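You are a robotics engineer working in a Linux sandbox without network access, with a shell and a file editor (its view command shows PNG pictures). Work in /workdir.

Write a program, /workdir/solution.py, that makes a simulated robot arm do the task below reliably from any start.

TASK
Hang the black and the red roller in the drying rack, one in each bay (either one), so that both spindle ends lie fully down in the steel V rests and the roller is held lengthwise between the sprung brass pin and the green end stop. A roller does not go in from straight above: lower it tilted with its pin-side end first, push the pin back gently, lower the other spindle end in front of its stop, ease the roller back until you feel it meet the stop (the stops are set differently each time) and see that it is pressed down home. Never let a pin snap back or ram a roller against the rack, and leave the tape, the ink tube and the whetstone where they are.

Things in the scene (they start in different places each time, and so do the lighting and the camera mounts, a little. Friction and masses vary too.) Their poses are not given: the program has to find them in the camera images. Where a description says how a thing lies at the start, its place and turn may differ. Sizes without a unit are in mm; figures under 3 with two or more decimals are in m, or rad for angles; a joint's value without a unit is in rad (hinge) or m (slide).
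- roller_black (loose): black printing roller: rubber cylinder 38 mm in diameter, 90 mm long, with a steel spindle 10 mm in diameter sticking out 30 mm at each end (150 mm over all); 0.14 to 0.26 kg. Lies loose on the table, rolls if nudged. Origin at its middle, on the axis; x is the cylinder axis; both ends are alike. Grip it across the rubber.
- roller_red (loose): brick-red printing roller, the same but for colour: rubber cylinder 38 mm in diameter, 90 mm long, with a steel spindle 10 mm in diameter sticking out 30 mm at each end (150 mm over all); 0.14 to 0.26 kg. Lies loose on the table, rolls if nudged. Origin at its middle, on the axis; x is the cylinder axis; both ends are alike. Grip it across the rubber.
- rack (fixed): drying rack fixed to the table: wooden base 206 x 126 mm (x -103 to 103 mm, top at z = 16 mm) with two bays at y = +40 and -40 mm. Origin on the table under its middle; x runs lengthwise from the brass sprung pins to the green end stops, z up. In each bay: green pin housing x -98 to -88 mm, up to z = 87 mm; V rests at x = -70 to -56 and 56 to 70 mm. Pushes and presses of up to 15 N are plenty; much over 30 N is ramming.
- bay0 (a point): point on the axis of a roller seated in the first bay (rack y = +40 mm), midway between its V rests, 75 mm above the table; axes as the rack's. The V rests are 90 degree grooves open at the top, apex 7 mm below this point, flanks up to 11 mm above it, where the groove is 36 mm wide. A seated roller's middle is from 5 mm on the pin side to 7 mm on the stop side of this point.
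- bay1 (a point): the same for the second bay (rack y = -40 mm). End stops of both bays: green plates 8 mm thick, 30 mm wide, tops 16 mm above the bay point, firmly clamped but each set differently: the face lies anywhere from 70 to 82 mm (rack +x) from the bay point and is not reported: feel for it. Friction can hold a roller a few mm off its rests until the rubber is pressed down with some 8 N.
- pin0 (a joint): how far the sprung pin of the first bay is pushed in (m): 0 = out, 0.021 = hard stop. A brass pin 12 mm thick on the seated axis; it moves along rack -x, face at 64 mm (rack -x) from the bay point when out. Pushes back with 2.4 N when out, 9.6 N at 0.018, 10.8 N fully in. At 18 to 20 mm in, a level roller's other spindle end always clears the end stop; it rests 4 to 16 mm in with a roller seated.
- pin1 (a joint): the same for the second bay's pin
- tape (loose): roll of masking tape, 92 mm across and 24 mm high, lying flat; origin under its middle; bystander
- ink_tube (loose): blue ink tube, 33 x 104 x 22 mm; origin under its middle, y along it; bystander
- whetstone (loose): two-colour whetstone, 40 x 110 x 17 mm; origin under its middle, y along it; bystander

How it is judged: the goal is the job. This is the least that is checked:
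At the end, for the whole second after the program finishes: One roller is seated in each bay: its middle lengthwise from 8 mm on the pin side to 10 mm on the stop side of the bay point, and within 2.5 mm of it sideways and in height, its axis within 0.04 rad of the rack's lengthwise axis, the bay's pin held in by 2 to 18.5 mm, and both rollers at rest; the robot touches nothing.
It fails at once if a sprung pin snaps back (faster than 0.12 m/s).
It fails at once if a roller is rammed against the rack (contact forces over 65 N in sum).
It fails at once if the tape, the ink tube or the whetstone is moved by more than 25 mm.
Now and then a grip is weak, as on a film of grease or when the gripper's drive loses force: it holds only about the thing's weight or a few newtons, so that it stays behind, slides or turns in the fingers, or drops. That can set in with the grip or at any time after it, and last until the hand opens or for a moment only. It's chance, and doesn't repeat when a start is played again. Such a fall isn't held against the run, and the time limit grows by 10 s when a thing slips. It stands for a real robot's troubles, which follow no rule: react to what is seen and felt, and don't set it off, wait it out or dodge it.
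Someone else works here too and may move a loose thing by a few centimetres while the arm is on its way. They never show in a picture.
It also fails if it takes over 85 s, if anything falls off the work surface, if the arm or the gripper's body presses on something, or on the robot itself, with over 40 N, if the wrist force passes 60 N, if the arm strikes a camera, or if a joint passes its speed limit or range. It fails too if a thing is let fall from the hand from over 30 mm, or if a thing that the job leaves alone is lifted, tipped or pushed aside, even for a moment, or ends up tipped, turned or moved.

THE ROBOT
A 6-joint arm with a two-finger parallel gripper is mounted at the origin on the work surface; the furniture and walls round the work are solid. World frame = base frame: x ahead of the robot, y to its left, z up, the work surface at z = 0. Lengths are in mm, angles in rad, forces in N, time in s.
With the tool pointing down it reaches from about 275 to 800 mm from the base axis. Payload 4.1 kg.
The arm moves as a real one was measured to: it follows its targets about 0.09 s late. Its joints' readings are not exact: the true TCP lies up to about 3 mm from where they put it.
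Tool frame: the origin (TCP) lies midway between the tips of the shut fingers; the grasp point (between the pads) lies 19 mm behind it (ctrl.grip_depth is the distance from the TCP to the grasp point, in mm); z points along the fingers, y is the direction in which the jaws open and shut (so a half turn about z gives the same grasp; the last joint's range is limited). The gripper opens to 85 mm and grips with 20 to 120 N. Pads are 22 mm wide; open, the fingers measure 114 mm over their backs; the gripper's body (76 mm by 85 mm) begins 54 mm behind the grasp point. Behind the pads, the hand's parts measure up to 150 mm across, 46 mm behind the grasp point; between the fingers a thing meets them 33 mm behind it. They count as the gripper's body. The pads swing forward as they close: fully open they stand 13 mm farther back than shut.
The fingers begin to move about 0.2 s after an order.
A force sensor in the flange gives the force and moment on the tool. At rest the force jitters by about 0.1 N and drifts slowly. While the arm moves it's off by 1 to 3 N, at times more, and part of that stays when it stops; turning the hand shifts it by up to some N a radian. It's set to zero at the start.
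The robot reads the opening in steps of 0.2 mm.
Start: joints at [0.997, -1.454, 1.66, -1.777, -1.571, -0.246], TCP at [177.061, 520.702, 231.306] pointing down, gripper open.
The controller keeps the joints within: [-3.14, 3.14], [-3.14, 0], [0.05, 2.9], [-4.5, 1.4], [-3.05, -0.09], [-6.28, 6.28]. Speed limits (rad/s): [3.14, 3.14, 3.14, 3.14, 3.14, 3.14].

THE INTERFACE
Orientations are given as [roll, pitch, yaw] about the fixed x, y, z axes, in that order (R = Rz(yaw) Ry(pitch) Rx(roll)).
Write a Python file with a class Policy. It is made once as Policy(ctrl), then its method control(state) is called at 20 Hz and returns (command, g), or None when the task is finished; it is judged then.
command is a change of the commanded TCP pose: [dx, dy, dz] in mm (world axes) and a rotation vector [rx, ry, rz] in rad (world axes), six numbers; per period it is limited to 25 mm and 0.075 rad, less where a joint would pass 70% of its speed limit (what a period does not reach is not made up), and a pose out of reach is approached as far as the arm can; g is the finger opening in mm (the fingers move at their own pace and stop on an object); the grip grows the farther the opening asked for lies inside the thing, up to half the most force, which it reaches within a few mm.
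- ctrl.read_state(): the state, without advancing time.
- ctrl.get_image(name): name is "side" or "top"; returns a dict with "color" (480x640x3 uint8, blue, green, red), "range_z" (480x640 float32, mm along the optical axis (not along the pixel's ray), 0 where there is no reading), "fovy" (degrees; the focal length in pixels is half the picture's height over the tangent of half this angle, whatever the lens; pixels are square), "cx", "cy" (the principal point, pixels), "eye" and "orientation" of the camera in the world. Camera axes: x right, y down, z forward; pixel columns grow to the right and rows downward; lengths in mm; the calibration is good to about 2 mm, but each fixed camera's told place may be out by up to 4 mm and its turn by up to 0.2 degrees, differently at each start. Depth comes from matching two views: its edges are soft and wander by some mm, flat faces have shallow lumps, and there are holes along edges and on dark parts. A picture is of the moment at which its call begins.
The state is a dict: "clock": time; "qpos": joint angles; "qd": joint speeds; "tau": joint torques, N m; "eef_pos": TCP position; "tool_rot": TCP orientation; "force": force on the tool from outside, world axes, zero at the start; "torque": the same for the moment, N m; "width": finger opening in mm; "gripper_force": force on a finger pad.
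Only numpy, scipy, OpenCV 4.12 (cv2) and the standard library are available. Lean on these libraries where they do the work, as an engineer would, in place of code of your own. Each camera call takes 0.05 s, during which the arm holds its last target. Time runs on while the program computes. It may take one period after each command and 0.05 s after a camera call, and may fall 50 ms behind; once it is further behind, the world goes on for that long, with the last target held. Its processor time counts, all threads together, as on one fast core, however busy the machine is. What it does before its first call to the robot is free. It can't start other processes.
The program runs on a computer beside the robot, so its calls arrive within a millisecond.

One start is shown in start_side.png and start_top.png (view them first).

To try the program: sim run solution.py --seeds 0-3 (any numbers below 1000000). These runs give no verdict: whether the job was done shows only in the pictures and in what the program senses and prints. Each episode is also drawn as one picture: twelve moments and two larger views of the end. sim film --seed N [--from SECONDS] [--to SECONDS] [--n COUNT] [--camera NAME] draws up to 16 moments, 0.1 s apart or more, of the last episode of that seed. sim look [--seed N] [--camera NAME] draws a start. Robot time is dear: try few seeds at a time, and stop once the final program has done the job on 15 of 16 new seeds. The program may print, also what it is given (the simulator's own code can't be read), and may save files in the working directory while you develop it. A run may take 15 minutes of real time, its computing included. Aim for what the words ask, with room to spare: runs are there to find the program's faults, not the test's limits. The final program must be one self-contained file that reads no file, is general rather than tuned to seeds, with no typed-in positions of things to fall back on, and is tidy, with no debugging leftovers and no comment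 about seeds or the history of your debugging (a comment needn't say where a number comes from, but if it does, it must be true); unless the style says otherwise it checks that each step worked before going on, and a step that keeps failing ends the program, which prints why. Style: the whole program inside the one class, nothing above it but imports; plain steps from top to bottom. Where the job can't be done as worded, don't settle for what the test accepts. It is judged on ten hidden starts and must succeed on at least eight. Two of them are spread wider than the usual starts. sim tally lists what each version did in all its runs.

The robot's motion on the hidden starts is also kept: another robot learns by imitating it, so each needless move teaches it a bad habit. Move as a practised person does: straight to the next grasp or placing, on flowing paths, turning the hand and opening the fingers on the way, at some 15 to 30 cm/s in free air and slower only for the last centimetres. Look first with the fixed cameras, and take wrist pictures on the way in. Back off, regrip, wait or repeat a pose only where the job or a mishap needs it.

View /workdir/start_side.png

View /workdir/start_top.png

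```bash
cd /workdir; ls -la; sim --help; sim run --help; sim film --help; sim look --help; nproc; python3 -c "import cv2,scipy,matplotlib"
```

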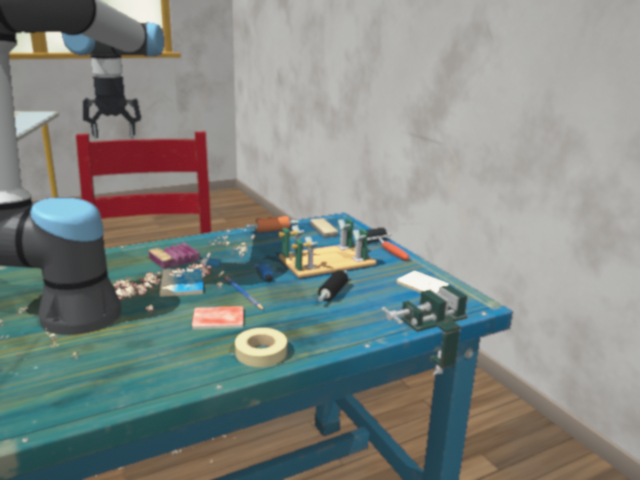

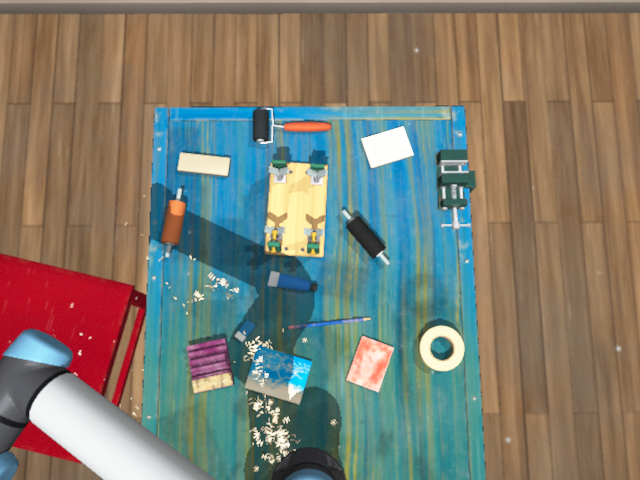

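```text
total 748
drwxr-xr-x  3 agent agent   4096 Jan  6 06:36 .
drwxr-xr-x 23 root  root    4096 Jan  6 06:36 ..
drwxr-xr-x  2 agent agent   4096 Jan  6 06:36 pics
-rw-r--r--  1 agent agent 316362 Jan  1  1970 start_side.png
-rw-r--r--  1 agent agent 430856 Jan  1  1970 start_top.png
usage: sim [-h] {run,look,film,tally} ...

positional arguments:
  {run,look,film,tally}

options:
  -h, --help            show this help message and exit
usage: sim run [-h] [--seeds SEEDS] [--film] program

positional arguments:
  program

options:
  -h, --help     show this help message and exit
  --seeds SEEDS
  --film
usage: sim film [-h] [--seed SEED] [--from START] [--to STOP] [--n N]
                [--camera CAMERA]

options:
  -h, --help       show this help message and exit
  --seed SEED
  --from START
  --to STOP
  --n N
  --camera CAMERA
usage: sim look [-h] [--seed SEED] [--camera CAMERA]

options:
  -h, --help       show this help message and exit
  --seed SEED
  --camera CAMERA
4
Traceback (most recent call last):
  File "<string>", line 1, in <module>
    import cv2,scipy,matplotlib
ModuleNotFoundError: No module named 'matplotlib'
```

```bash
cd /workdir; mkdir -p data; cat > grab.py <<'E'
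import numpy as np, pickle, time, os
class Policy:
    def __init__(s, ctrl):
        s.c=ctrl
    def control(s, st):
        d={'st':st}
        for n in ('top','side'):
            d[n]=[s.c.get_image(n) for _ in range(3)]
        k=len(os.listdir('/workdir/data'))
        pickle.dump(d,open(f'/workdir/data/g{k}.pkl','wb'))
        print(k,st,[ {a:b for a,b in d[n][0].items() if a not in('color','range_z')} for n in('top','side')], s.c.grip_depth, [a for a in dir(s.c) if a[0]!='_'])
        return None
E
time sim run grab.py --seeds 0-5; ls data pics
```

```text
seed 0: ran (1.6 s)
  peaks (forces smoothed over 0.04 s; joint_speed as a share of its limit): {'wrist_N': 0.01, 'joint_speed': 0.0}
  printed:
    3 {'clock': 0.0, 'qpos': array([ 0.996888, -1.453512,  1.660032, -1.777296, -1.5708  , -0.246132]), 'qd': array([ 6.70626212e-04, -6.87425786e-04, -2.20875213e-03, -8.13906634e-05,
           -2.46224672e-03,  2.07718219e-04]), 'tau': array([ 3.86836361e-03, -2.79285789e+01, -2.26638101e+01, -2.51743871e+00,
           -3.93998705e-03,  2.08651792e-03]), 'eef_pos': array([177.06019706, 520.68894721, 231.29665076]), 'tool_rot': array([-3.14159126e+00,  2.06091810e-05,  1.24302000e+00]), 'force': array([0., 0., 0.]), 'torque': array([-7.81701398e-05, -1.09987884e-03,  6.65328149e-04]), 'gripper_force': 0.0, 'width': 85.34} [{'fovy': 40.331741731871176, 'cx': 321.11274430624377, 'cy': 232.9615239747745, 'eye': array([ 264.1118252 ,    2.86704226, 1365.15811964]), 'orientation': array([-2.95484868e+00, -2.51654256e-03, -1.56678973e+00])}, {'fovy': 45.365672980595754, 'cx': 315.03900120079885, 'cy': 238.91737386908403, 'eye': array([  -71.57604168, -1109.72798473,   553.99741262]), 'orientation': array([-1.94374056,  0.02040103, -0.4881833 ])}] 18.700000000000003 ['MotionError', 'get_image', 'grip_depth', 'read_state']
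seed 1: ran (1.6 s)
  peaks (forces smoothed over 0.04 s; joint_speed as a share of its limit): {'wrist_N': 0.01, 'joint_speed': 0.0}
  printed:
    2 {'clock': 0.0, 'qpos': array([ 0.9969  , -1.453488,  1.660008, -1.777308, -1.5708  , -0.246096]), 'qd': array([-0.00047755,  0.00012196, -0.00196387,  0.00054053,  0.00073277,
            0.00165646]), 'tau': array([ 4.99856398e-03, -2.79354132e+01, -2.26612306e+01, -2.51666471e+00,
            1.81926249e-03,  4.85519972e-03]), 'eef_pos': array([177.06122957, 520.70233411, 231.29665703]), 'tool_rot': array([3.14159112e+00, 8.97078027e-06, 1.24299600e+00]), 'force': array([0., 0., 0.]), 'torque': array([0.01274822, 0.00849832, 0.00480367]), 'gripper_force': 0.0, 'width': 85.34} [{'fovy': 40.331741731871176, 'cx': 321.11274430624377, 'cy': 232.9615239747745, 'eye': array([ 266.36160828,   -8.57852094, 1362.26235662]), 'orientation': array([-2.97943422, -0.00492816, -1.58994412])}, {'fovy': 45.365672980595754, 'cx': 315.03900120079885, 'cy': 238.91737386908403, 'eye': array([  -54.04953366, -1104.52848129,   576.95962569]), 'orientation': array([-1.97720948,  0.00926092, -0.47587822])}] 18.700000000000003 ['MotionError', 'get_image', 'grip_depth', 'read_state']
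seed 2: ran (1.6 s)
  peaks (forces smoothed over 0.04 s; joint_speed as a share of its limit): {'wrist_N': 0.01, 'joint_speed': 0.0}
  printed:
    0 {'clock': 0.0, 'qpos': array([ 0.996924, -1.453488,  1.66002 , -1.777296, -1.570812, -0.246072]), 'qd': array([-6.84604750e-04, -9.14685434e-04,  5.09824339e-04,  1.20869809e-03,
           -7.17459301e-05, -1.01315304e-03]), 'tau': array([ 3.88708656e-03, -2.79400073e+01, -2.26640138e+01, -2.51754261e+00,
           -3.46707540e-03, -3.75245591e-03]), 'eef_pos': array([177.04740198, 520.69848174, 231.28965316]), 'tool_rot': array([3.14158533e+00, 3.51709395e-05, 1.24299600e+00]), 'force': array([0., 0., 0.]), 'torque': array([-0.0001957 ,  0.00185204,  0.00139661]), 'gripper_force': 0.0, 'width': 85.34} [{'fovy': 40.331741731871176, 'cx': 321.11274430624377, 'cy': 232.9615239747745, 'eye': array([ 250.88024644,  -15.14662506, 1388.89682911]), 'orientation': array([-2.96070205,  0.00756274, -1.59949256])}, {'fovy': 45.365672980595754, 'cx': 315.03900120079885, 'cy': 238.91737386908403, 'eye': array([  -49.52376401, -1110.8132293 ,   571.69296231]), 'orientation': array([-1.94117524,  0.01810243, -0.47220107])}] 18.700000000000003 ['MotionError', 'get_image', 'grip_depth', 'read_state']
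seed 3: ran (1.6 s)
  peaks (forces smoothed over 0.04 s; joint_speed as a share of its limit): {'wrist_N': 0.01, 'joint_speed': 0.0}
  printed:
    1 {'clock': 0.0, 'qpos': array([ 0.996912, -1.453488,  1.659996, -1.777296, -1.570776, -0.246096]), 'qd': array([-0.00095804,  0.00065886, -0.00036432,  0.00153921, -0.00140581,
           -0.00062324]), 'tau': array([-4.75026940e-04, -2.79477258e+01, -2.26651879e+01, -2.51169546e+00,
           -1.00767699e-03, -7.45614551e-04]), 'eef_pos': array([177.04999436, 520.70883112, 231.30126113]), 'tool_rot': array([-3.14157091e+00,  3.12391348e-06,  1.24300800e+00]), 'force': array([0., 0., 0.]), 'torque': array([-0.01003597,  0.00157191,  0.00765067]), 'gripper_force': 0.0, 'width': 85.34} [{'fovy': 40.331741731871176, 'cx': 321.11274430624377, 'cy': 232.9615239747745, 'eye': array([ 266.36327626,  -15.69725555, 1384.23565168]), 'orientation': array([-2.97243253,  0.00600106, -1.5832085 ])}, {'fovy': 45.365672980595754, 'cx': 315.03900120079885, 'cy': 238.91737386908403, 'eye': array([  -71.91739829, -1114.16300102,   568.04018342]), 'orientation': array([-1.95722402, -0.02756501, -0.46802766])}] 18.700000000000003 ['MotionError', 'get_image', 'grip_depth', 'read_state']
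seed 4: ran (1.6 s)
  peaks (forces smoothed over 0.04 s; joint_speed as a share of its limit): {'wrist_N': 0.01, 'joint_speed': 0.0}
  printed:
    5 {'clock': 0.0, 'qpos': array([ 0.996912, -1.453488,  1.660008, -1.777284, -1.570788, -0.246096]), 'qd': array([-0.00034112,  0.00022244, -0.00101829, -0.0001315 , -0.00184415,
            0.00060267]), 'tau': array([ 2.97816546e-03, -2.79440511e+01, -2.26652113e+01, -2.51547580e+00,
           -8.12806465e-03, -2.85023167e-03]), 'eef_pos': array([177.04866361, 520.70072949, 231.29425717]), 'tool_rot': array([-3.14157670e+00,  2.93242485e-05,  1.24300800e+00]), 'force': array([0., 0., 0.]), 'torque': array([ 0.0017803 , -0.00332976,  0.01558163]), 'gripper_force': 0.0, 'width': 85.34} [{'fovy': 40.331741731871176, 'cx': 321.11274430624377, 'cy': 232.9615239747745, 'eye': array([ 268.1415403 ,  -10.08142171, 1359.73422624]), 'orientation': array([-2.95295032, -0.00341025, -1.60198452])}, {'fovy': 45.365672980595754, 'cx': 315.03900120079885, 'cy': 238.91737386908403, 'eye': array([  -64.93999342, -1102.56947959,   577.46589745]), 'orientation': array([-1.95443926, -0.02119201, -0.48164255])}] 18.700000000000003 ['MotionError', 'get_image', 'grip_depth', 'read_state']
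seed 5: ran (1.6 s)
  peaks (forces smoothed over 0.04 s; joint_speed as a share of its limit): {'wrist_N': 0.01, 'joint_speed': 0.0}
  printed:
    4 {'clock': 0.0, 'qpos': array([ 0.996912, -1.453512,  1.660008, -1.77732 , -1.570788, -0.24612 ]), 'qd': array([ 0.00029152,  0.00158158, -0.00135549, -0.00087229, -0.00056609,
            0.00018161]), 'tau': array([ 3.49368881e-03, -2.79536033e+01, -2.26704315e+01, -2.51307363e+00,
           -9.52688836e-03,  2.42821286e-03]), 'eef_pos': array([177.05311709, 520.70761848, 231.31065892]), 'tool_rot': array([-3.14159132e+00, -2.88680376e-05,  1.24303200e+00]), 'force': array([0., 0., 0.]), 'torque': array([-0.01499562, -0.00527413, -0.00127934]), 'gripper_force': 0.0, 'width': 85.34} [{'fovy': 40.331741731871176, 'cx': 321.11274430624377, 'cy': 232.9615239747745, 'eye': array([ 241.93233536,   -9.53452144, 1389.15479712]), 'orientation': array([-2.94804980e+00, -5.20081424e-04, -1.58905744e+00])}, {'fovy': 45.365672980595754, 'cx': 315.03900120079885, 'cy': 238.91737386908403, 'eye': array([  -41.99338504, -1114.52642304,   561.73008631]), 'orientation': array([-1.9478097 ,  0.01953604, -0.45240796])}] 18.700000000000003 ['MotionError', 'get_image', 'grip_depth', 'read_state']
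6 run
data:
g0.pkl
g1.pkl
g2.pkl
g3.pkl
g4.pkl
g5.pkl

pics:

real	0m27.401s
user	0m0.046s
sys	0m0.008s
```

```bash
cd /workdir; cat > viz.py <<'E'
import numpy as np, cv2, pickle, sys
from scipy.spatial.transform import Rotation as R
def cloud(im,z=None):
    z=im['range_z'] if z is None else z
    f=240/np.tan(np.radians(im['fovy'])/2)
    v,u=np.mgrid[:480,:640]
    P=np.dstack([(u-im['cx'])/f*z,(v-im['cy'])/f*z,z])
    return P@R.from_euler('xyz',im['orientation']).as_matrix().T+im['eye']
def hmap(im):
    P=cloud(im); h=cv2.applyColorMap(np.clip((P[...,2]+10)/110*255,0,255).astype(np.uint8),cv2.COLORMAP_TURBO); h[im['range_z']==0]=0
    return h
if __name__=='__main__':
    rows=[]
    for k in range(6):
        d=pickle.load(open(f'data/g{k}.pkl','rb')); im=d['top'][0]
        rows.append(np.vstack([im['color'][70:400,120:510],hmap(im)[70:400,120:510]]))
    cv2.imwrite('pics/a.png',np.vstack([np.hstack(rows[:3]),np.hstack(rows[3:])]))
    d=pickle.load(open(f'data/g3.pkl','rb'))
    t=d['top'][0]; s=d['side'][0]
    up=lambda a:cv2.resize(a,None,fx=4,fy=4,interpolation=cv2.INTER_CUBIC)
    cv2.imwrite('pics/b.png',np.vstack([np.hstack([up(t['color'][130:280,220:400]),up(hmap(t)[130:280,220:400])]),np.hstack([up(s['color'][190:320,230:410]),up(hmap(s)[190:320,230:410])])]))
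E
python3 viz.py
```

View /workdir/pics/a.png

View /workdir/pics/b.png

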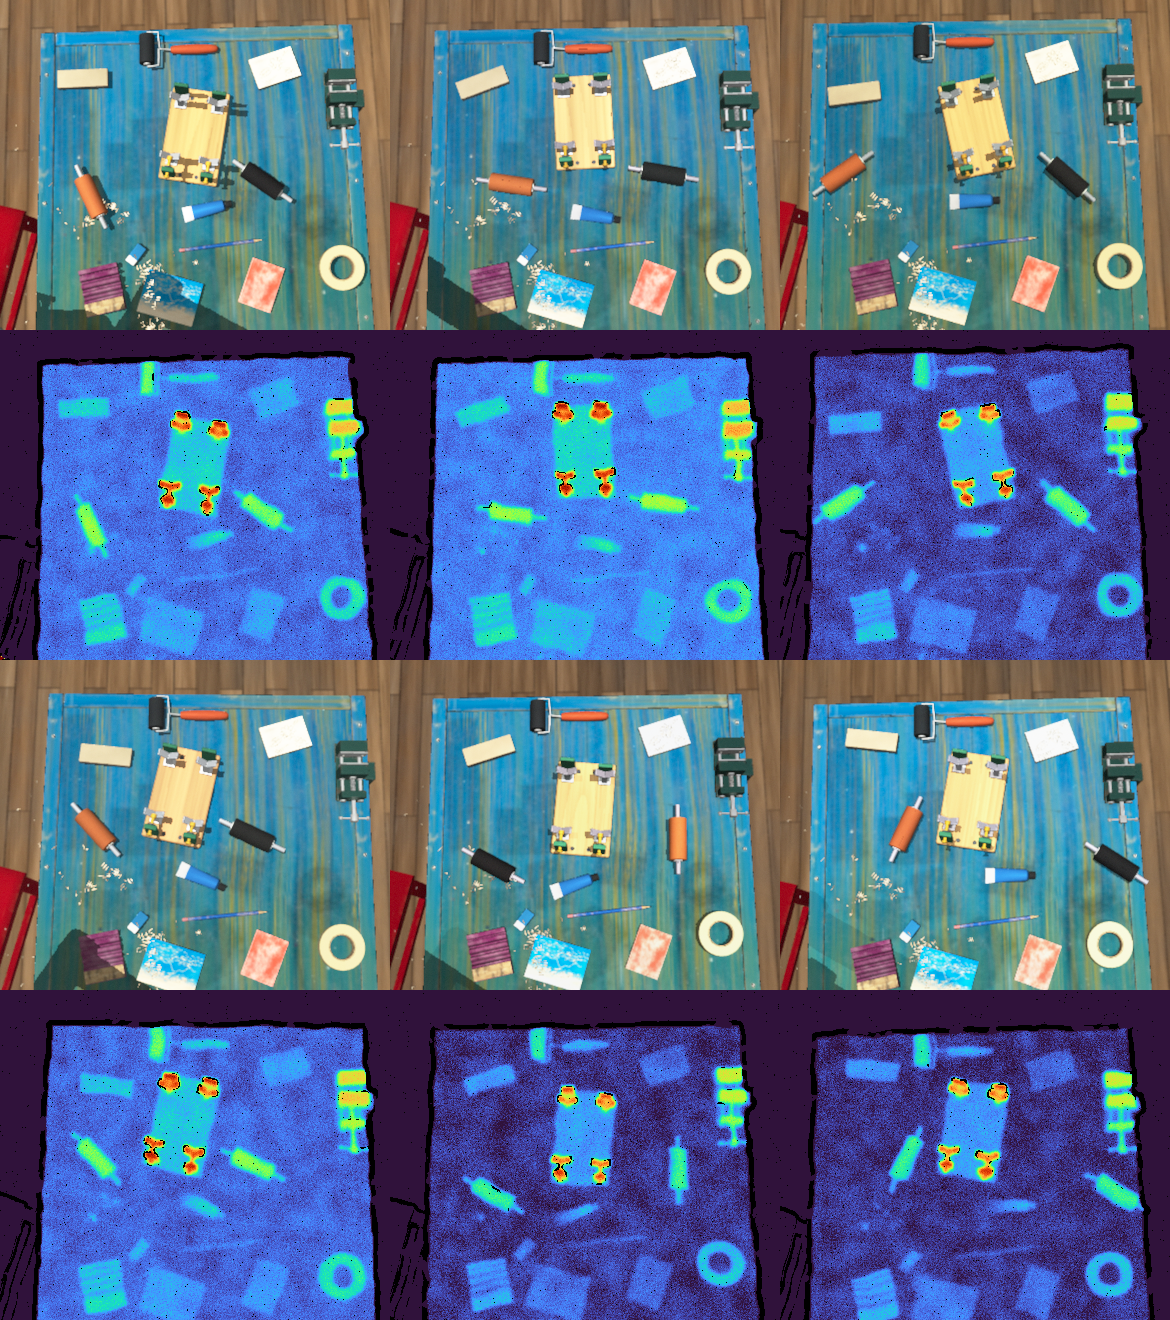

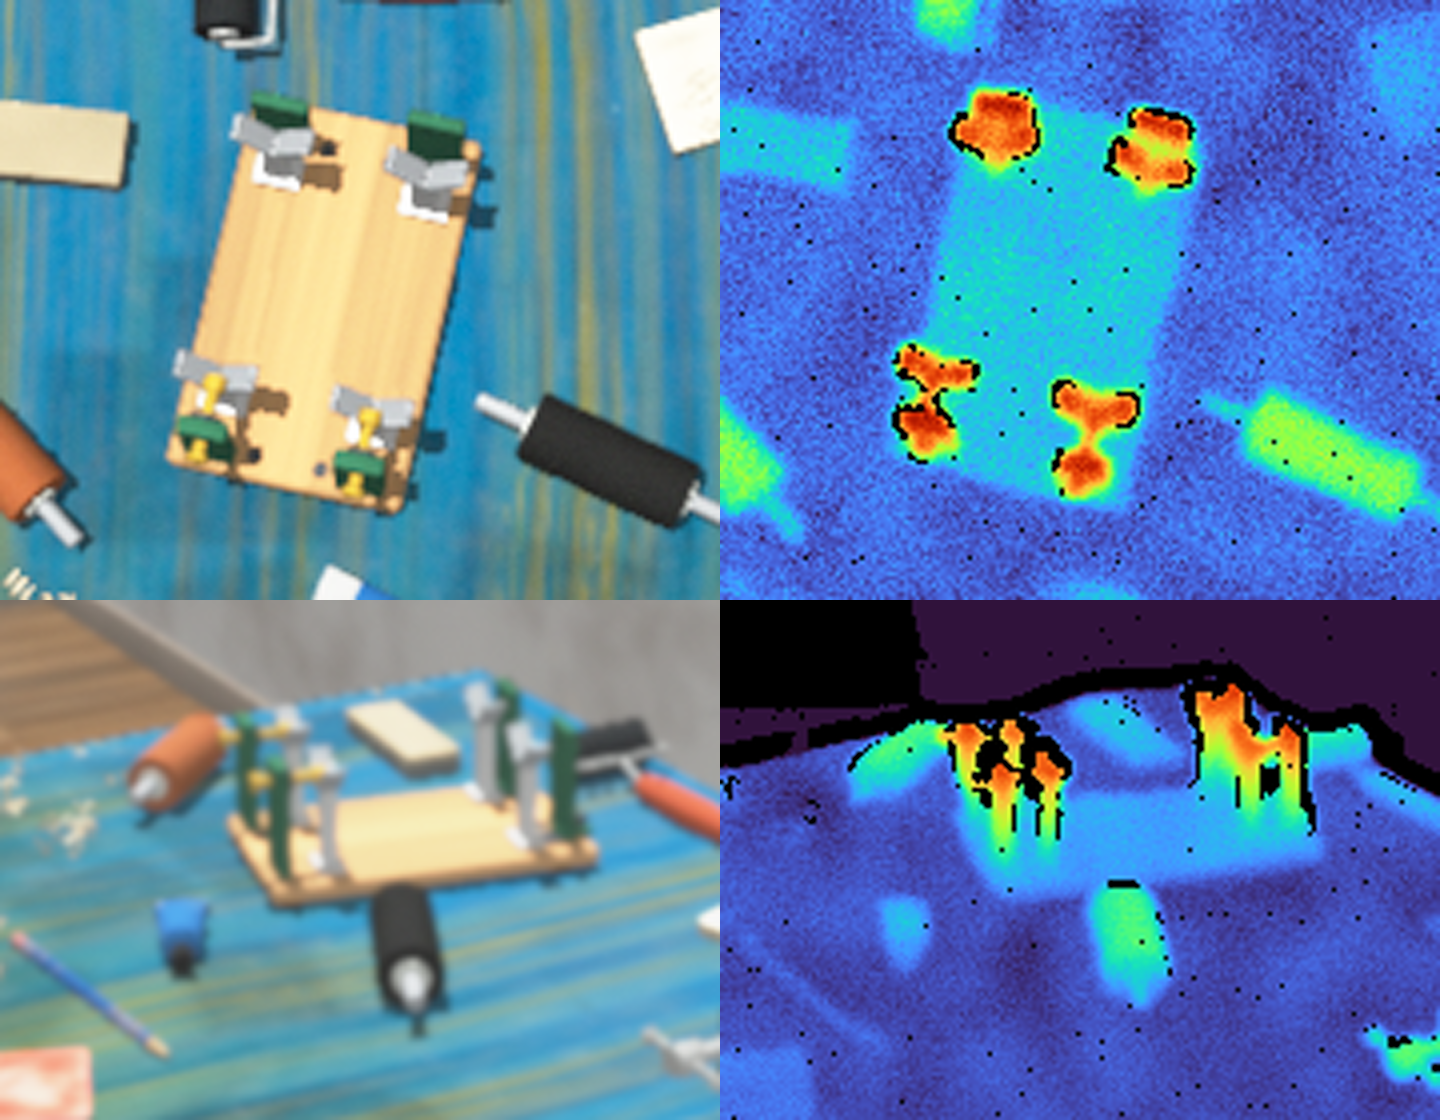

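```bash
cd /workdir; cat > cal.py <<'E'
from viz import *
def plane(im):
    P=cloud(im)[::3,::3].reshape(-1,3); P=P[(abs(P[:,2])<15)&(P[:,0]>100)&(P[:,0]<800)&(abs(P[:,1])<400)]
    A=np.c_[P[:,:2]-[500,0],np.ones(len(P))]; k=np.ones(len(P),bool)
    for t in (8,5,4,3.5,3.5):
        c=np.linalg.lstsq(A[k],P[k,2],rcond=None)[0]; k=abs(P[:,2]-A@c)<t
    return c,np.std((P[:,2]-A@c)[k])
def ortho(im,mode):
    Rm=R.from_euler('xyz',im['orientation']).as_matrix(); eye=im['eye'].copy()
    c,_=plane(im)
    if mode==2:
        Rm=R.from_rotvec([-c[1],c[0],0]).as_matrix()@Rm; eye[2]-=c@[eye[0]-500,eye[1],1]
    if mode==1: eye[2]-=c[2]
    x,y=np.mgrid[250:850,-380:380]
    Q=(np.dstack([x,y,0*x])-eye)@Rm; f=240/np.tan(np.radians(im['fovy'])/2)
    return cv2.remap(im['color'],(Q[...,0]/Q[...,2]*f+im['cx']).astype('f4'),(Q[...,1]/Q[...,2]*f+im['cy']).astype('f4'),cv2.INTER_CUBIC)
D=[pickle.load(open(f'data/g{k}.pkl','rb')) for k in range(6)]
np.set_printoptions(precision=2,suppress=True)
for n in('top','side'):
    for d in D:
        print(n,[ (np.degrees(plane(i)[0][:2]),round(plane(i)[0][2],1),round(plane(i)[1],1)) for i in d[n][:2]])
    for mode in range(3):
        O=[ortho(d[n][0],mode) for d in D]
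        out=[]
        for (x0,y0,x1,y1) in [(470,80,580,220),(30,200,120,320)]:
            T=O[0][x0:x1,y0:y1]; r=[]
            for o in O:
                m=cv2.matchTemplate(o[x0-18:x1+18,y0-18:y1+18],T,cv2.TM_CCOEFF_NORMED); r.append(np.array(np.unravel_index(m.argmax(),m.shape))-18)
            r=np.array(r); out.append(r-r.mean(0))
        print(n,mode,np.hstack(out).T, np.hstack(out).std())
cv2.imwrite('pics/a.png',np.hstack([ortho(D[0]['top'][0],2),ortho(D[0]['side'][0],2)]))
a=D[0]['top']; print(np.std((a[0]['range_z']-a[1]['range_z'])[(a[0]['range_z']>0)&(a[1]['range_z']>0)&(a[0]['range_z']<1500)]))
E
python3 cal.py
```

View /workdir/pics/a.png

```text
top [(array([0.09, 0.08]), np.float64(5.2), np.float64(1.9)), (array([0.06, 0.09]), np.float64(5.1), np.float64(1.9))]
top [(array([-0.04, -0.13]), np.float64(7.9), np.float64(1.9)), (array([-0.04, -0.16]), np.float64(7.8), np.float64(1.9))]
top [(array([-0.11,  0.13]), np.float64(-2.1), np.float64(1.9)), (array([-0.04,  0.08]), np.float64(-1.8), np.float64(1.9))]
top [(array([-0.03,  0.05]), np.float64(3.4), np.float64(1.9)), (array([0.01, 0.04]), np.float64(3.4), np.float64(1.9))]
top [(array([-0.08,  0.01]), np.float64(-4.1), np.float64(1.9)), (array([-0.12,  0.03]), np.float64(-4.2), np.float64(1.9))]
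top [(array([-0.16,  0.05]), np.float64(-4.6), np.float64(1.9)), (array([-0.13,  0.01]), np.float64(-4.6), np.float64(1.9))]
top 0 [[ 4.83  1.83 -2.17  3.83 -2.17 -6.17]
 [ 0.5  -3.5   4.5  -1.5  -0.5   0.5 ]
 [ 3.83  0.83 -2.17  2.83 -1.17 -4.17]
 [ 0.5  -4.5   4.5  -0.5  -0.5   0.5 ]] 2.9767618499152917
top 1 [[ 3.33 -0.67 -1.67  2.33  0.33 -3.67]
 [ 1.17 -2.83  4.17 -0.83 -0.83 -0.83]
 [ 3.67  0.67 -2.33  2.67 -0.33 -4.33]
 [ 0.67 -4.33  3.67 -0.33 -0.33  0.67]] 2.422406975624772
top 2 [[-0.33 -1.33  0.67  1.67  0.67 -1.33]
 [-0.17  1.83  1.83 -1.17 -1.17 -1.17]
 [ 0.17  0.17 -0.83  2.17  0.17 -1.83]
 [-0.67  0.33  1.33 -0.67 -0.67  0.33]] 1.1242281302693367
side [(array([0.21, 0.28]), np.float64(6.8), np.float64(1.6)), (array([0.17, 0.3 ]), np.float64(6.9), np.float64(1.6))]
side [(array([ 0.12, -0.14]), np.float64(-2.5), np.float64(1.6)), (array([ 0.17, -0.15]), np.float64(-2.3), np.float64(1.7))]
side [(array([-0.02,  0.04]), np.float64(-1.6), np.float64(1.7)), (array([-0.06,  0.06]), np.float64(-2.0), np.float64(1.6))]
side [(array([-0.18,  0.21]), np.float64(-0.8), np.float64(1.6)), (array([-0.06,  0.2 ]), np.float64(-0.6), np.float64(1.6))]
side [(array([0.07, 0.2 ]), np.float64(2.7), np.float64(1.6)), (array([0.04, 0.18]), np.float64(2.7), np.float64(1.6))]
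side [(array([-0.06,  0.21]), np.float64(-1.1), np.float64(1.7)), (array([-0.04,  0.25]), np.float64(-0.9), np.float64(1.6))]
side 0 [[ 4.83 -0.17 -0.17 -3.17  1.83 -3.17]
 [ 9.5  -3.5  -6.5  -1.5   6.5  -4.5 ]
 [ 1.5   0.5   2.5  -1.5  -0.5  -2.5 ]
 [ 7.83 -5.17 -4.17 -1.17  5.83 -3.17]] 4.2064764880413215
side 1 [[-4.17  4.83  2.83 -1.17 -1.17 -1.17]
 [-0.33  1.67 -3.33  0.67  3.67 -2.33]
 [-2.17  2.83  3.83 -1.17 -2.17 -1.17]
 [-2.67  0.33 -0.67  1.33  1.33  0.33]] 2.3481671339342287
side 2 [[-6.17  0.83  2.83  2.83 -1.17  0.83]
 [-2.17  1.83 -2.17  1.83  2.83 -2.17]
 [-3.33  1.67  3.67  0.67 -2.33 -0.33]
 [-2.67  2.33  0.33 -0.67  1.33 -0.67]] 2.365844927763065
5.318709
```

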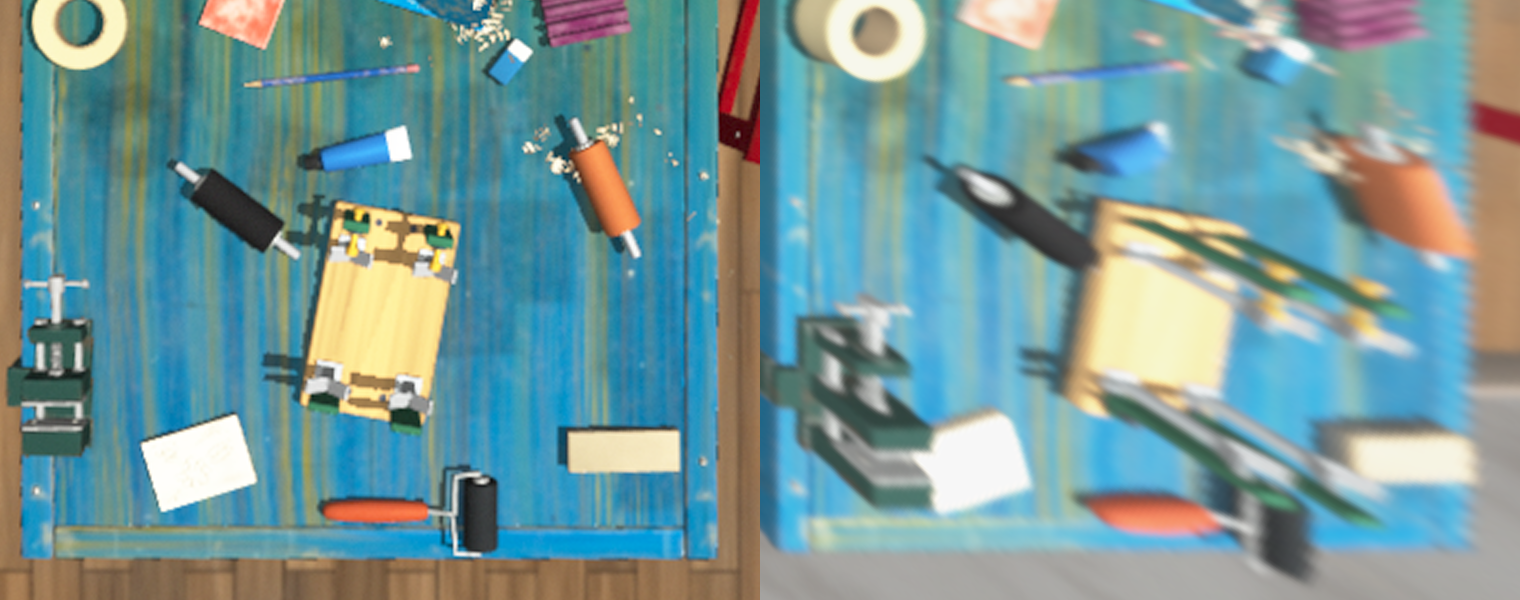

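```bash
cd /workdir; cat > solution.py <<'E'
import cv2
import numpy as np
from scipy.interpolate import BSpline
from scipy.ndimage import map_coordinates
from scipy.optimize import least_squares
from scipy.spatial.transform import Rotation


class Policy:
    DT = 0.05
    UP = np.array([0.0, 0.0, 1.0])
    RADIUS = 19.0
    HALF = 75.0
    BAY_Z = 75.0
    DEPTH = 13.0
    TILT = 0.22

    def __init__(self, ctrl):
        self.ctrl = ctrl
        self.steps = self.job()
        self.pos = None
        self.mounts = {}
        self.speed = 0.0
        self.phase = ''

    def control(self, state):
        self.state = state
        self.tcp = np.array(state["eef_pos"], float)
        if self.pos is None:
            self.pos = self.tcp.copy()
            self.rot = Rotation.from_euler("xyz", state["tool_rot"])
            self.opening = 85.0
        pos, rot = self.pos.copy(), self.rot
        try:
            next(self.steps)
        except StopIteration:
            return None
        return np.r_[self.pos - pos, (self.rot * rot.inv()).as_rotvec()], self.opening

    def job(self):
        view = self.look("top")
        self.find_rack(view)
        rollers = {c: self.find_roller(view, c) for c in ("black", "red")}
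        print(self.rack_pos, self.rack_rot.as_rotvec(), rollers)
        order = sorted(rollers, key=lambda c: -rollers[c][0][1])
        for colour, side in zip(order, (1, -1)):
            self.bay = self.rack_pos + self.rack_rot.apply([0, 40 * side, self.BAY_Z])
            centre, axis = rollers[colour]
            cur = self.rot.apply([1, 0, 0]); rx = self.rack_rot.apply([1, 0, 0])
            cost = lambda a: np.arccos(np.clip(a @ cur, -1, 1)) + np.arccos(abs(a @ rx))
            axis = min((axis, -axis), key=cost)
            self.flip = 1 if axis @ rx > 0 else -1
            rot = self.hand(axis)
            g = centre - self.DEPTH * self.UP
            self.opening = 70 if side > 0 else 56
            self.phase = 'approach'
            top = max(self.pos[2], 170)
            for k, _ in enumerate(self.glide([[*self.pos[:2], top], [*g[:2], 150], g + 60 * self.UP, g], rot, turn=(0.15, 0.75))):
                if self.pos[2] > 120: self.opening = 70
                yield
            self.phase = 'close'
            self.opening = 20
            for _ in range(18): yield
            self.phase = 'carry'
            p, r = self.in_bay(-57, 0, 3, self.TILT)
            for _ in self.glide([[*g[:2], 150], [*p[:2], 160], p + 30 * self.UP, p], r, turn=(0.15, 0.8)):
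                yield
            self.phase = 'settle'
            for _ in range(8): yield
            self.phase = 'push'
            self.zero = self.state['force'].copy()
            x, y, z, t = -57, 0, 3, self.TILT
            while x > -95:
                f = self.felt()
                if f[0] > 14: break
                x -= 0.75 if f[0] < 8 else 0.25
                y += 0.05 * np.sign(f[1]) * max(abs(f[1]) - 2, 0)
                self.pos, self.rot = self.in_bay(x, y, z, t); yield
            self.phase = 'hold'
            for _ in range(5): yield
            self.phase = 'back'
            for _ in range(8):
                x += 0.25
                self.pos, self.rot = self.in_bay(x, y, z, t); yield
            self.phase = 'level'
            while t > 0:
                f = self.felt()
                if f[2] > 8: break
                t = max(t - 0.01, 0)
                y += 0.05 * np.sign(f[1]) * max(abs(f[1]) - 2, 0)
                self.pos, self.rot = self.in_bay(x, y, z, t); yield
            self.phase = 'ease'
            for _ in range(60):
                f = self.felt()
                if f[0] < -1: break
                x += 0.4
                self.pos, self.rot = self.in_bay(x, y, z, t); yield
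            self.phase = 'press'
            for _ in range(60):
                f = self.felt()
                if f[2] > 13: break
                z -= 0.2
                y += 0.05 * np.sign(f[1]) * max(abs(f[1]) - 2, 0)
                self.pos, self.rot = self.in_bay(x, y, z, t); yield
            self.phase = 'hold'
            for _ in range(5): yield
            print(x, y, z, t)
            self.phase = 'open'
            self.opening = 56
            for _ in range(10): yield
        self.phase = 'leave'
        for _ in self.glide([self.pos + 80 * self.UP], self.rot): yield

    def felt(self):
        return self.rack_rot.inv().apply(self.state["force"] - self.zero)

    def hand(self, axis):
        down = axis * axis[2] - self.UP
        down /= np.linalg.norm(down)
        return Rotation.from_matrix(np.column_stack([axis, np.cross(down, axis), down]))

    def in_bay(self, x, y, z, tilt):
        axis = self.rack_rot.apply([np.cos(tilt), 0, np.sin(tilt)])
        rot = self.hand(self.flip * axis)
        centre = self.bay + self.rack_rot.apply([x, y, z]) + self.HALF * axis
        return centre + rot.apply([0, 0, self.DEPTH]), rot

    def glide(self, points, rot, turn=(0.0, 1.0), top_speed=280.0):
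        points = np.array([self.pos, *points], float)
        k = min(2, len(points) - 1)
        knots = np.r_[[0] * k, np.linspace(0, 1, len(points) - k + 1), [1] * k]
        path = BSpline(knots, points, k)(np.linspace(0, 1, 200))
        arc = np.r_[0, np.cumsum(np.linalg.norm(np.diff(path, axis=0), axis=1))]
        length = arc[-1]
        start, swing = self.rot, (rot * self.rot.inv()).as_rotvec()
        top_speed = min(top_speed, 0.9 * length * (turn[1] - turn[0]) / max(np.linalg.norm(swing), 1e-6))
        s, v = 0.0, 0.0
        while s < length:
            v = min(top_speed, v + 900 * self.DT, max(np.sqrt(2 * 400 * (length - s)) - 10, 15))
            s = min(s + v * self.DT, length)
            u = np.clip((s / length - turn[0]) / (turn[1] - turn[0]), 0, 1)
            self.pos = np.array([np.interp(s, arc, c) for c in path.T])
            self.rot = Rotation.from_rotvec(swing * u * u * (3 - 2 * u)) * start
            yield length - s

    # ------------------------------------------------------------------ seeing

    def look(self, name):
        """Take a picture. A camera's first picture also levels its mount on the table's plane."""
        view = self.ctrl.get_image(name)
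        view["focal"] = 240 / np.tan(np.radians(view["fovy"]) / 2)
        if name not in self.mounts:
            eye = view["eye"] = np.array(view["eye"], float)
            turn = view["turn"] = Rotation.from_euler("xyz", view["orientation"]).as_matrix()
            v, u = np.mgrid[0:480:3, 0:640:3].reshape(2, -1)
            p = self.points(view, u, v)
            p = p[(abs(p[:, 2]) < 15) & (np.hypot(p[:, 0], p[:, 1]) < 900)]
            rows = np.c_[p[:, :2] - eye[:2], np.ones(len(p))]
            flat = np.ones(len(p), bool)
            for band in (8, 5, 4, 4, 4, 4):
                plane = np.linalg.lstsq(rows[flat], p[flat, 2], rcond=None)[0]
                flat = abs(p[:, 2] - rows @ plane) < band
            level = Rotation.from_rotvec([-plane[1], plane[0], 0]).as_matrix()
            self.mounts[name] = eye - plane[2] * self.UP, level @ turn
        view["eye"], view["turn"] = self.mounts[name]
        return view

    def rays(self, view, u, v):
        along = [(u - view["cx"]) / view["focal"], (v - view["cy"]) / view["focal"], np.ones(np.shape(u))]
        return np.stack(along, -1) @ view["turn"].T

    def points(self, view, u, v):
        """World points of the pixels that have a depth reading."""
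        depth = view["range_z"][v, u]
        return (view["eye"] + self.rays(view, u, v) * depth[:, None])[depth > 0]

    def at_height(self, view, u, v, z):
        """World points where the pixels' rays reach the height z."""
        rays = self.rays(view, u, v)
        return view["eye"] + rays * ((z - view["eye"][2]) / rays[:, 2])[:, None]

    def pixels(self, view, points):
        p = (points - view["eye"]) @ view["turn"]
        return p[..., 0] / p[..., 2] * view["focal"] + view["cx"], p[..., 1] / p[..., 2] * view["focal"] + view["cy"]

    def blobs(self, mask, least, most):
        """Pixel columns and rows of each patch of the mask whose area lies within the bounds."""
        mask = cv2.morphologyEx(mask.astype(np.uint8), cv2.MORPH_OPEN, np.ones((3, 3), np.uint8))
        count, labels, stats, _ = cv2.connectedComponentsWithStats(mask, connectivity=4)
        for i in range(1, count):
            x, y, w, h, area = stats[i]
            if least < area < most:
                v, u = np.nonzero(labels[y:y + h, x:x + w] == i)
                yield u + x, v + y

    def box(self, points):
        """Centre, long axis, length and width of the smallest rectangle round points seen from above."""
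        centre, (a, b), angle = cv2.minAreaRect(points[:, :2].astype(np.float32))
        angle = np.radians(angle if a > b else angle + 90)
        return np.array(centre), angle, max(a, b), min(a, b)

    def find_rack(self, view):
        """Find the wooden base, fit its four edges, and tell the pin end from the stop end."""
        colour = view["color"].astype(np.float32) + 1
        blue, green, red = colour[..., 0], colour[..., 1], colour[..., 2]
        wood = (red > 1.15 * blue) & (red > 0.95 * green) & (green > 0.6 * red)
        found = []
        for u, v in self.blobs(wood, 1500, 12000):
            p = self.points(view, u, v)
            if len(p) and abs(np.median(p[:, 2]) - 16) < 8:
                centre, yaw, length, width = self.box(self.at_height(view, u, v, 16))
                found.append((abs(length - 206) + abs(width - 126), *centre, yaw))
        if not found or min(found)[0] > 45:
            return False
        pose = np.array(min(found)[1:])

        warmth = cv2.GaussianBlur((red - blue) / (red + blue), (0, 0), 0.5)
        across = np.arange(-9, 9.1, 0.5)
        for _ in range(2):
            frame = Rotation.from_euler("z", pose[2])
            marks = []
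            for normal, reach, spots in (([1, 0, 0], 103, np.arange(-18, 19, 3)), ([0, 1, 0], 63, np.arange(-48, 49, 4))):
                for sign in (1, -1):
                    out = frame.apply(normal) * sign
                    middle = np.r_[pose[:2], 0] + out * reach
                    middle[2] = 0 if (view["eye"] - middle) @ out > 0 else 16
                    for spot in spots:
                        line = middle + np.cross(self.UP, out) * spot + across[:, None] * out
                        profile = map_coordinates(warmth, self.pixels(view, line)[::-1], order=1)
                        inner, outer = profile[:5].mean(), profile[-5:].mean()
                        if inner - outer > 0.15:
                            edge = line[np.argmax(profile < (inner + outer) / 2)] - 0.25 * out
                            marks.append((*edge[:2], np.arctan2(out[1], out[0]) - pose[2], reach))
            x, y, facing, reach = np.array(marks).T
            gaps = lambda q: (x - q[0]) * np.cos(facing + q[2]) + (y - q[1]) * np.sin(facing + q[2]) - reach - q[3]
            fit = least_squares(gaps, np.r_[pose, 0], loss="soft_l1", f_scale=0.5)
            pose = fit.x[:3]
        self.fit = fit

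        def brass(yaw):
            pins = [[x, y, self.BAY_Z + 3] for x in range(-84, -66, 2) for y in (-40, 40)]
            spots = np.r_[pose[:2], 0] + Rotation.from_euler("z", yaw).apply(pins)
            return map_coordinates(warmth, self.pixels(view, spots)[::-1], order=1).mean()

        self.brass = brass(pose[2]), brass(pose[2] + np.pi)
        self.rack_pos = np.r_[pose[:2], 0]
        self.rack_rot = Rotation.from_euler("z", max((pose[2], pose[2] + np.pi), key=brass))
        return True

    def find_roller(self, view, colour):
        hue, sat, val = cv2.split(cv2.cvtColor(view["color"], cv2.COLOR_BGR2HSV))
        if colour == "red":
            mask = ((hue < 16) | (hue > 172)) & (sat > 110) & (val > 50)
        else:
            mask = (val < 75) & (sat.astype(np.uint16) * val < 255 * 18)
        found = []
        for u, v in self.blobs(mask, 300, 2500):
            p = self.points(view, u, v)
            if len(p) < 50 or not 20 < np.median(p[:, 2]) < 130:
                continue
            z = np.median(p[:, 2]) - 15
            flat = self.at_height(view, u, v, 19)
            centre, yaw, length, width = self.box(flat)
            w, V = np.linalg.eigh(np.cov(flat[:, :2].T))
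            print('   ', colour, np.round([z, length, width, *np.sqrt(12 * w), *centre, *flat.mean(0)[:2], np.degrees(yaw), np.degrees(np.arctan(V[1,1]/V[0,1]))], 1))
            found.append((abs(length - 92) + abs(width - 38), flat.mean(0), np.r_[V[:, 1], 0]))
        return min(found, key=lambda f: f[0])[1:]
E
cat > tp.py <<'E'
from viz import *
import solution,time,glob
np.set_printoptions(precision=2,suppress=True,linewidth=170)
class C:
    def __init__(s,d): s.d=d
    def get_image(s,n): return dict(s.d[n][0])
tiles=[]
for k in range(6):
    d=pickle.load(open(f'data/g{k}.pkl','rb')); p=solution.Policy(C(d))
    t=time.time(); v=p.look('top'); t1=time.time(); p.find_rack(v); t2=time.time()
    print(k,p.rack_pos,p.rack_rot.as_rotvec(),p.fit.x[3],np.std(p.fit.fun),len(p.fit.fun),p.brass)
    rs=[p.find_roller(v,c) for c in('black','red')]; print(t1-t,t2-t1,time.time()-t2)
    im=cv2.resize(v['color'],None,fx=4,fy=4,interpolation=cv2.INTER_CUBIC)
    def ln(P,c=(0,0,255)):
        u,w=p.pixels(v,np.array(P,float)); cv2.polylines(im,[np.round(np.c_[u,w]*4+1.5).astype(np.int32)],False,c,1)
    W=lambda P:p.rack_pos+p.rack_rot.apply(P)
    ln(W([[-103,-63,16],[103,-63,16],[103,63,16],[-103,63,16],[-103,-63,16]]))
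    for y in(40,-40):
        ln(W([[-64,y,75],[70,y,75]])); ln(W([[-98,y-10,87],[-88,y-10,87],[-88,y+10,87],[-98,y+10,87],[-98,y-10,87]]))
        for a in(-70,56): ln(W([[a,y-18,86],[a+14,y-18,86],[a+14,y+18,86],[a,y+18,86],[a,y-18,86]]),(255,0,255))
    for c,a in rs: ln([c-75*a,c+75*a])
    u,w=p.pixels(v,p.rack_pos); u=int(u*4);w=int(w*4); tiles.append(im[w-290:w+270,u-260:u+260])
cv2.imwrite('pics/a.png',np.vstack([np.hstack(tiles[:3]),np.hstack(tiles[3:])]))
E
python3 tp.py
```

View /workdir/pics/a.png

```text
0 [560.42  -0.4    0.  ] [-0.   -0.   -0.18] 0.07825307730249244 1.0136153230767573 76 (np.float32(-0.17384018), np.float32(0.45931858))
    black [ 14.3  71.7  30.6  30.9  69.  756.7  97.8 757.9  98.5 179.3   1.2]
    black [  16.7   90.    37.8   36.7   88.6  457.3 -141.1  457.2 -140.9   53.2   53.6]
    black [ 41.6 147.2  76.4  65.8 138.5  39.4  -2.1  42.6  -8.5  88.4  88.8]
    red [ 18.2  93.   37.   36.5  91.3 435.5 222.3 435.5 222.3  24.1  24.4]
0.010809183120727539 0.0424807071685791 0.010452508926391602
1 [592.18   8.88   0.  ] [0.   0.   0.03] 0.17318948655475877 0.8897944069693805 76 (np.float32(0.4811182), np.float32(-0.17988762))
    black [ 13.8  70.9  30.5  31.9  68.7 756.1  98.7 756.6  99.    0.1   2.1]
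    black [  17.6   89.5   37.8   36.8   88.7  474.9 -157.7  475.3 -157.3   79.6   79.7]
    black [ 33.5 166.6  72.4  62.6 160.   42.    8.9  41.6  14.   89.4 -86.3]
    red [ 16.5  91.8  36.   35.9  90.1 457.2 162.5 457.3 163.   80.8  80.4]
0.018718481063842773 0.03309154510498047 0.011940956115722656
2 [568.7  -13.35   0.  ] [0.   0.   0.18] 0.15183165146884328 1.099001377957853 74 (np.float32(0.5247601), np.float32(-0.1504292))
    black [ 14.4  70.1  30.2  31.9  68.9 757.8 101.2 757.8 101.4 179.9   0.7]
    black [  21.5   90.7   37.5   36.8   88.6  456.4 -200.4  456.3 -200.3   48.1   47.3]
    black [ 47.6 147.6  77.6  67.8 138.8  37.8   0.7  38.9   2.5  88.8  89.5]
    red [ 19.6  90.9  37.9  37.4  90.2 472.6 265.5 472.9 265.5 125.3 -54.9]
0.01134634017944336 0.04557204246520996 0.011057376861572266
3 [580.28  41.46   0.  ] [-0.   -0.   -0.21] 0.022375491705550424 0.9834502964533058 76 (np.float32(-0.17620608), np.float32(0.45641872))
    black [ 15.2  70.5  30.3  31.8  67.6 760.8  97.3 760.5  97.    0.9   1.3]
    black [  19.4   89.1   37.6   36.7   87.9  493.1 -106.8  493.  -106.3   64.7   64.7]
    black [ 38.1 138.7  63.6  52.2 115.7  61.4  -1.8  54.2  -8.2  90.2 -86.7]
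    red [ 17.1  95.   36.9  36.3  91.3 505.9 221.  505.8 221.2  42.7  42.7]
0.007669687271118164 0.031287193298339844 0.01022195816040039
4 [547.72   1.12   0.  ] [-0.  -0.  -0.1] 0.01458868562348139 0.6781297099319078 75 (np.float32(-0.18774071), np.float32(0.4714329))
    black [ 15.6  70.3  28.9  31.1  68.  758.6  99.  760.   98.8 179.8   0.3]
    black [ 17.4  92.5  36.4  35.8  90.1 425.6 195.7 426.  196.   60.7  60.9]
    black [ 40.7 145.7  65.   58.8 130.1  45.1   0.4  45.    4.1  88.9  88.8]
    red [  17.1   91.5   36.2   36.1   91.6  476.9 -199.   476.6 -198.8  177.6   -1.3]
0.007448911666870117 0.03092670440673828 0.010434389114379883
5 [579.81  -7.72   0.  ] [-0.  -0.  -0.2] 0.22748708024109185 1.0982057442491764 76 (np.float32(-0.17496657), np.float32(0.48515013))
    black [ 15.5  70.6  28.2  30.2  68.  757.6  97.7 757.9  97.6 179.1   0.4]
    black [  19.4   91.5   38.1   36.2   89.3  436.  -300.2  435.3 -300.8   54.8   55.3]
    black [ 36.1 105.6  35.4  34.8  90.3  57.1  10.4  54.3   6.8  88.2 -87.7]
    red [ 18.   92.   36.3  36.2  89.9 522.1 134.  522.1 134.  154.5 -25.3]
0.01023411750793457 0.03635358810424805 0.00978851318359375
```

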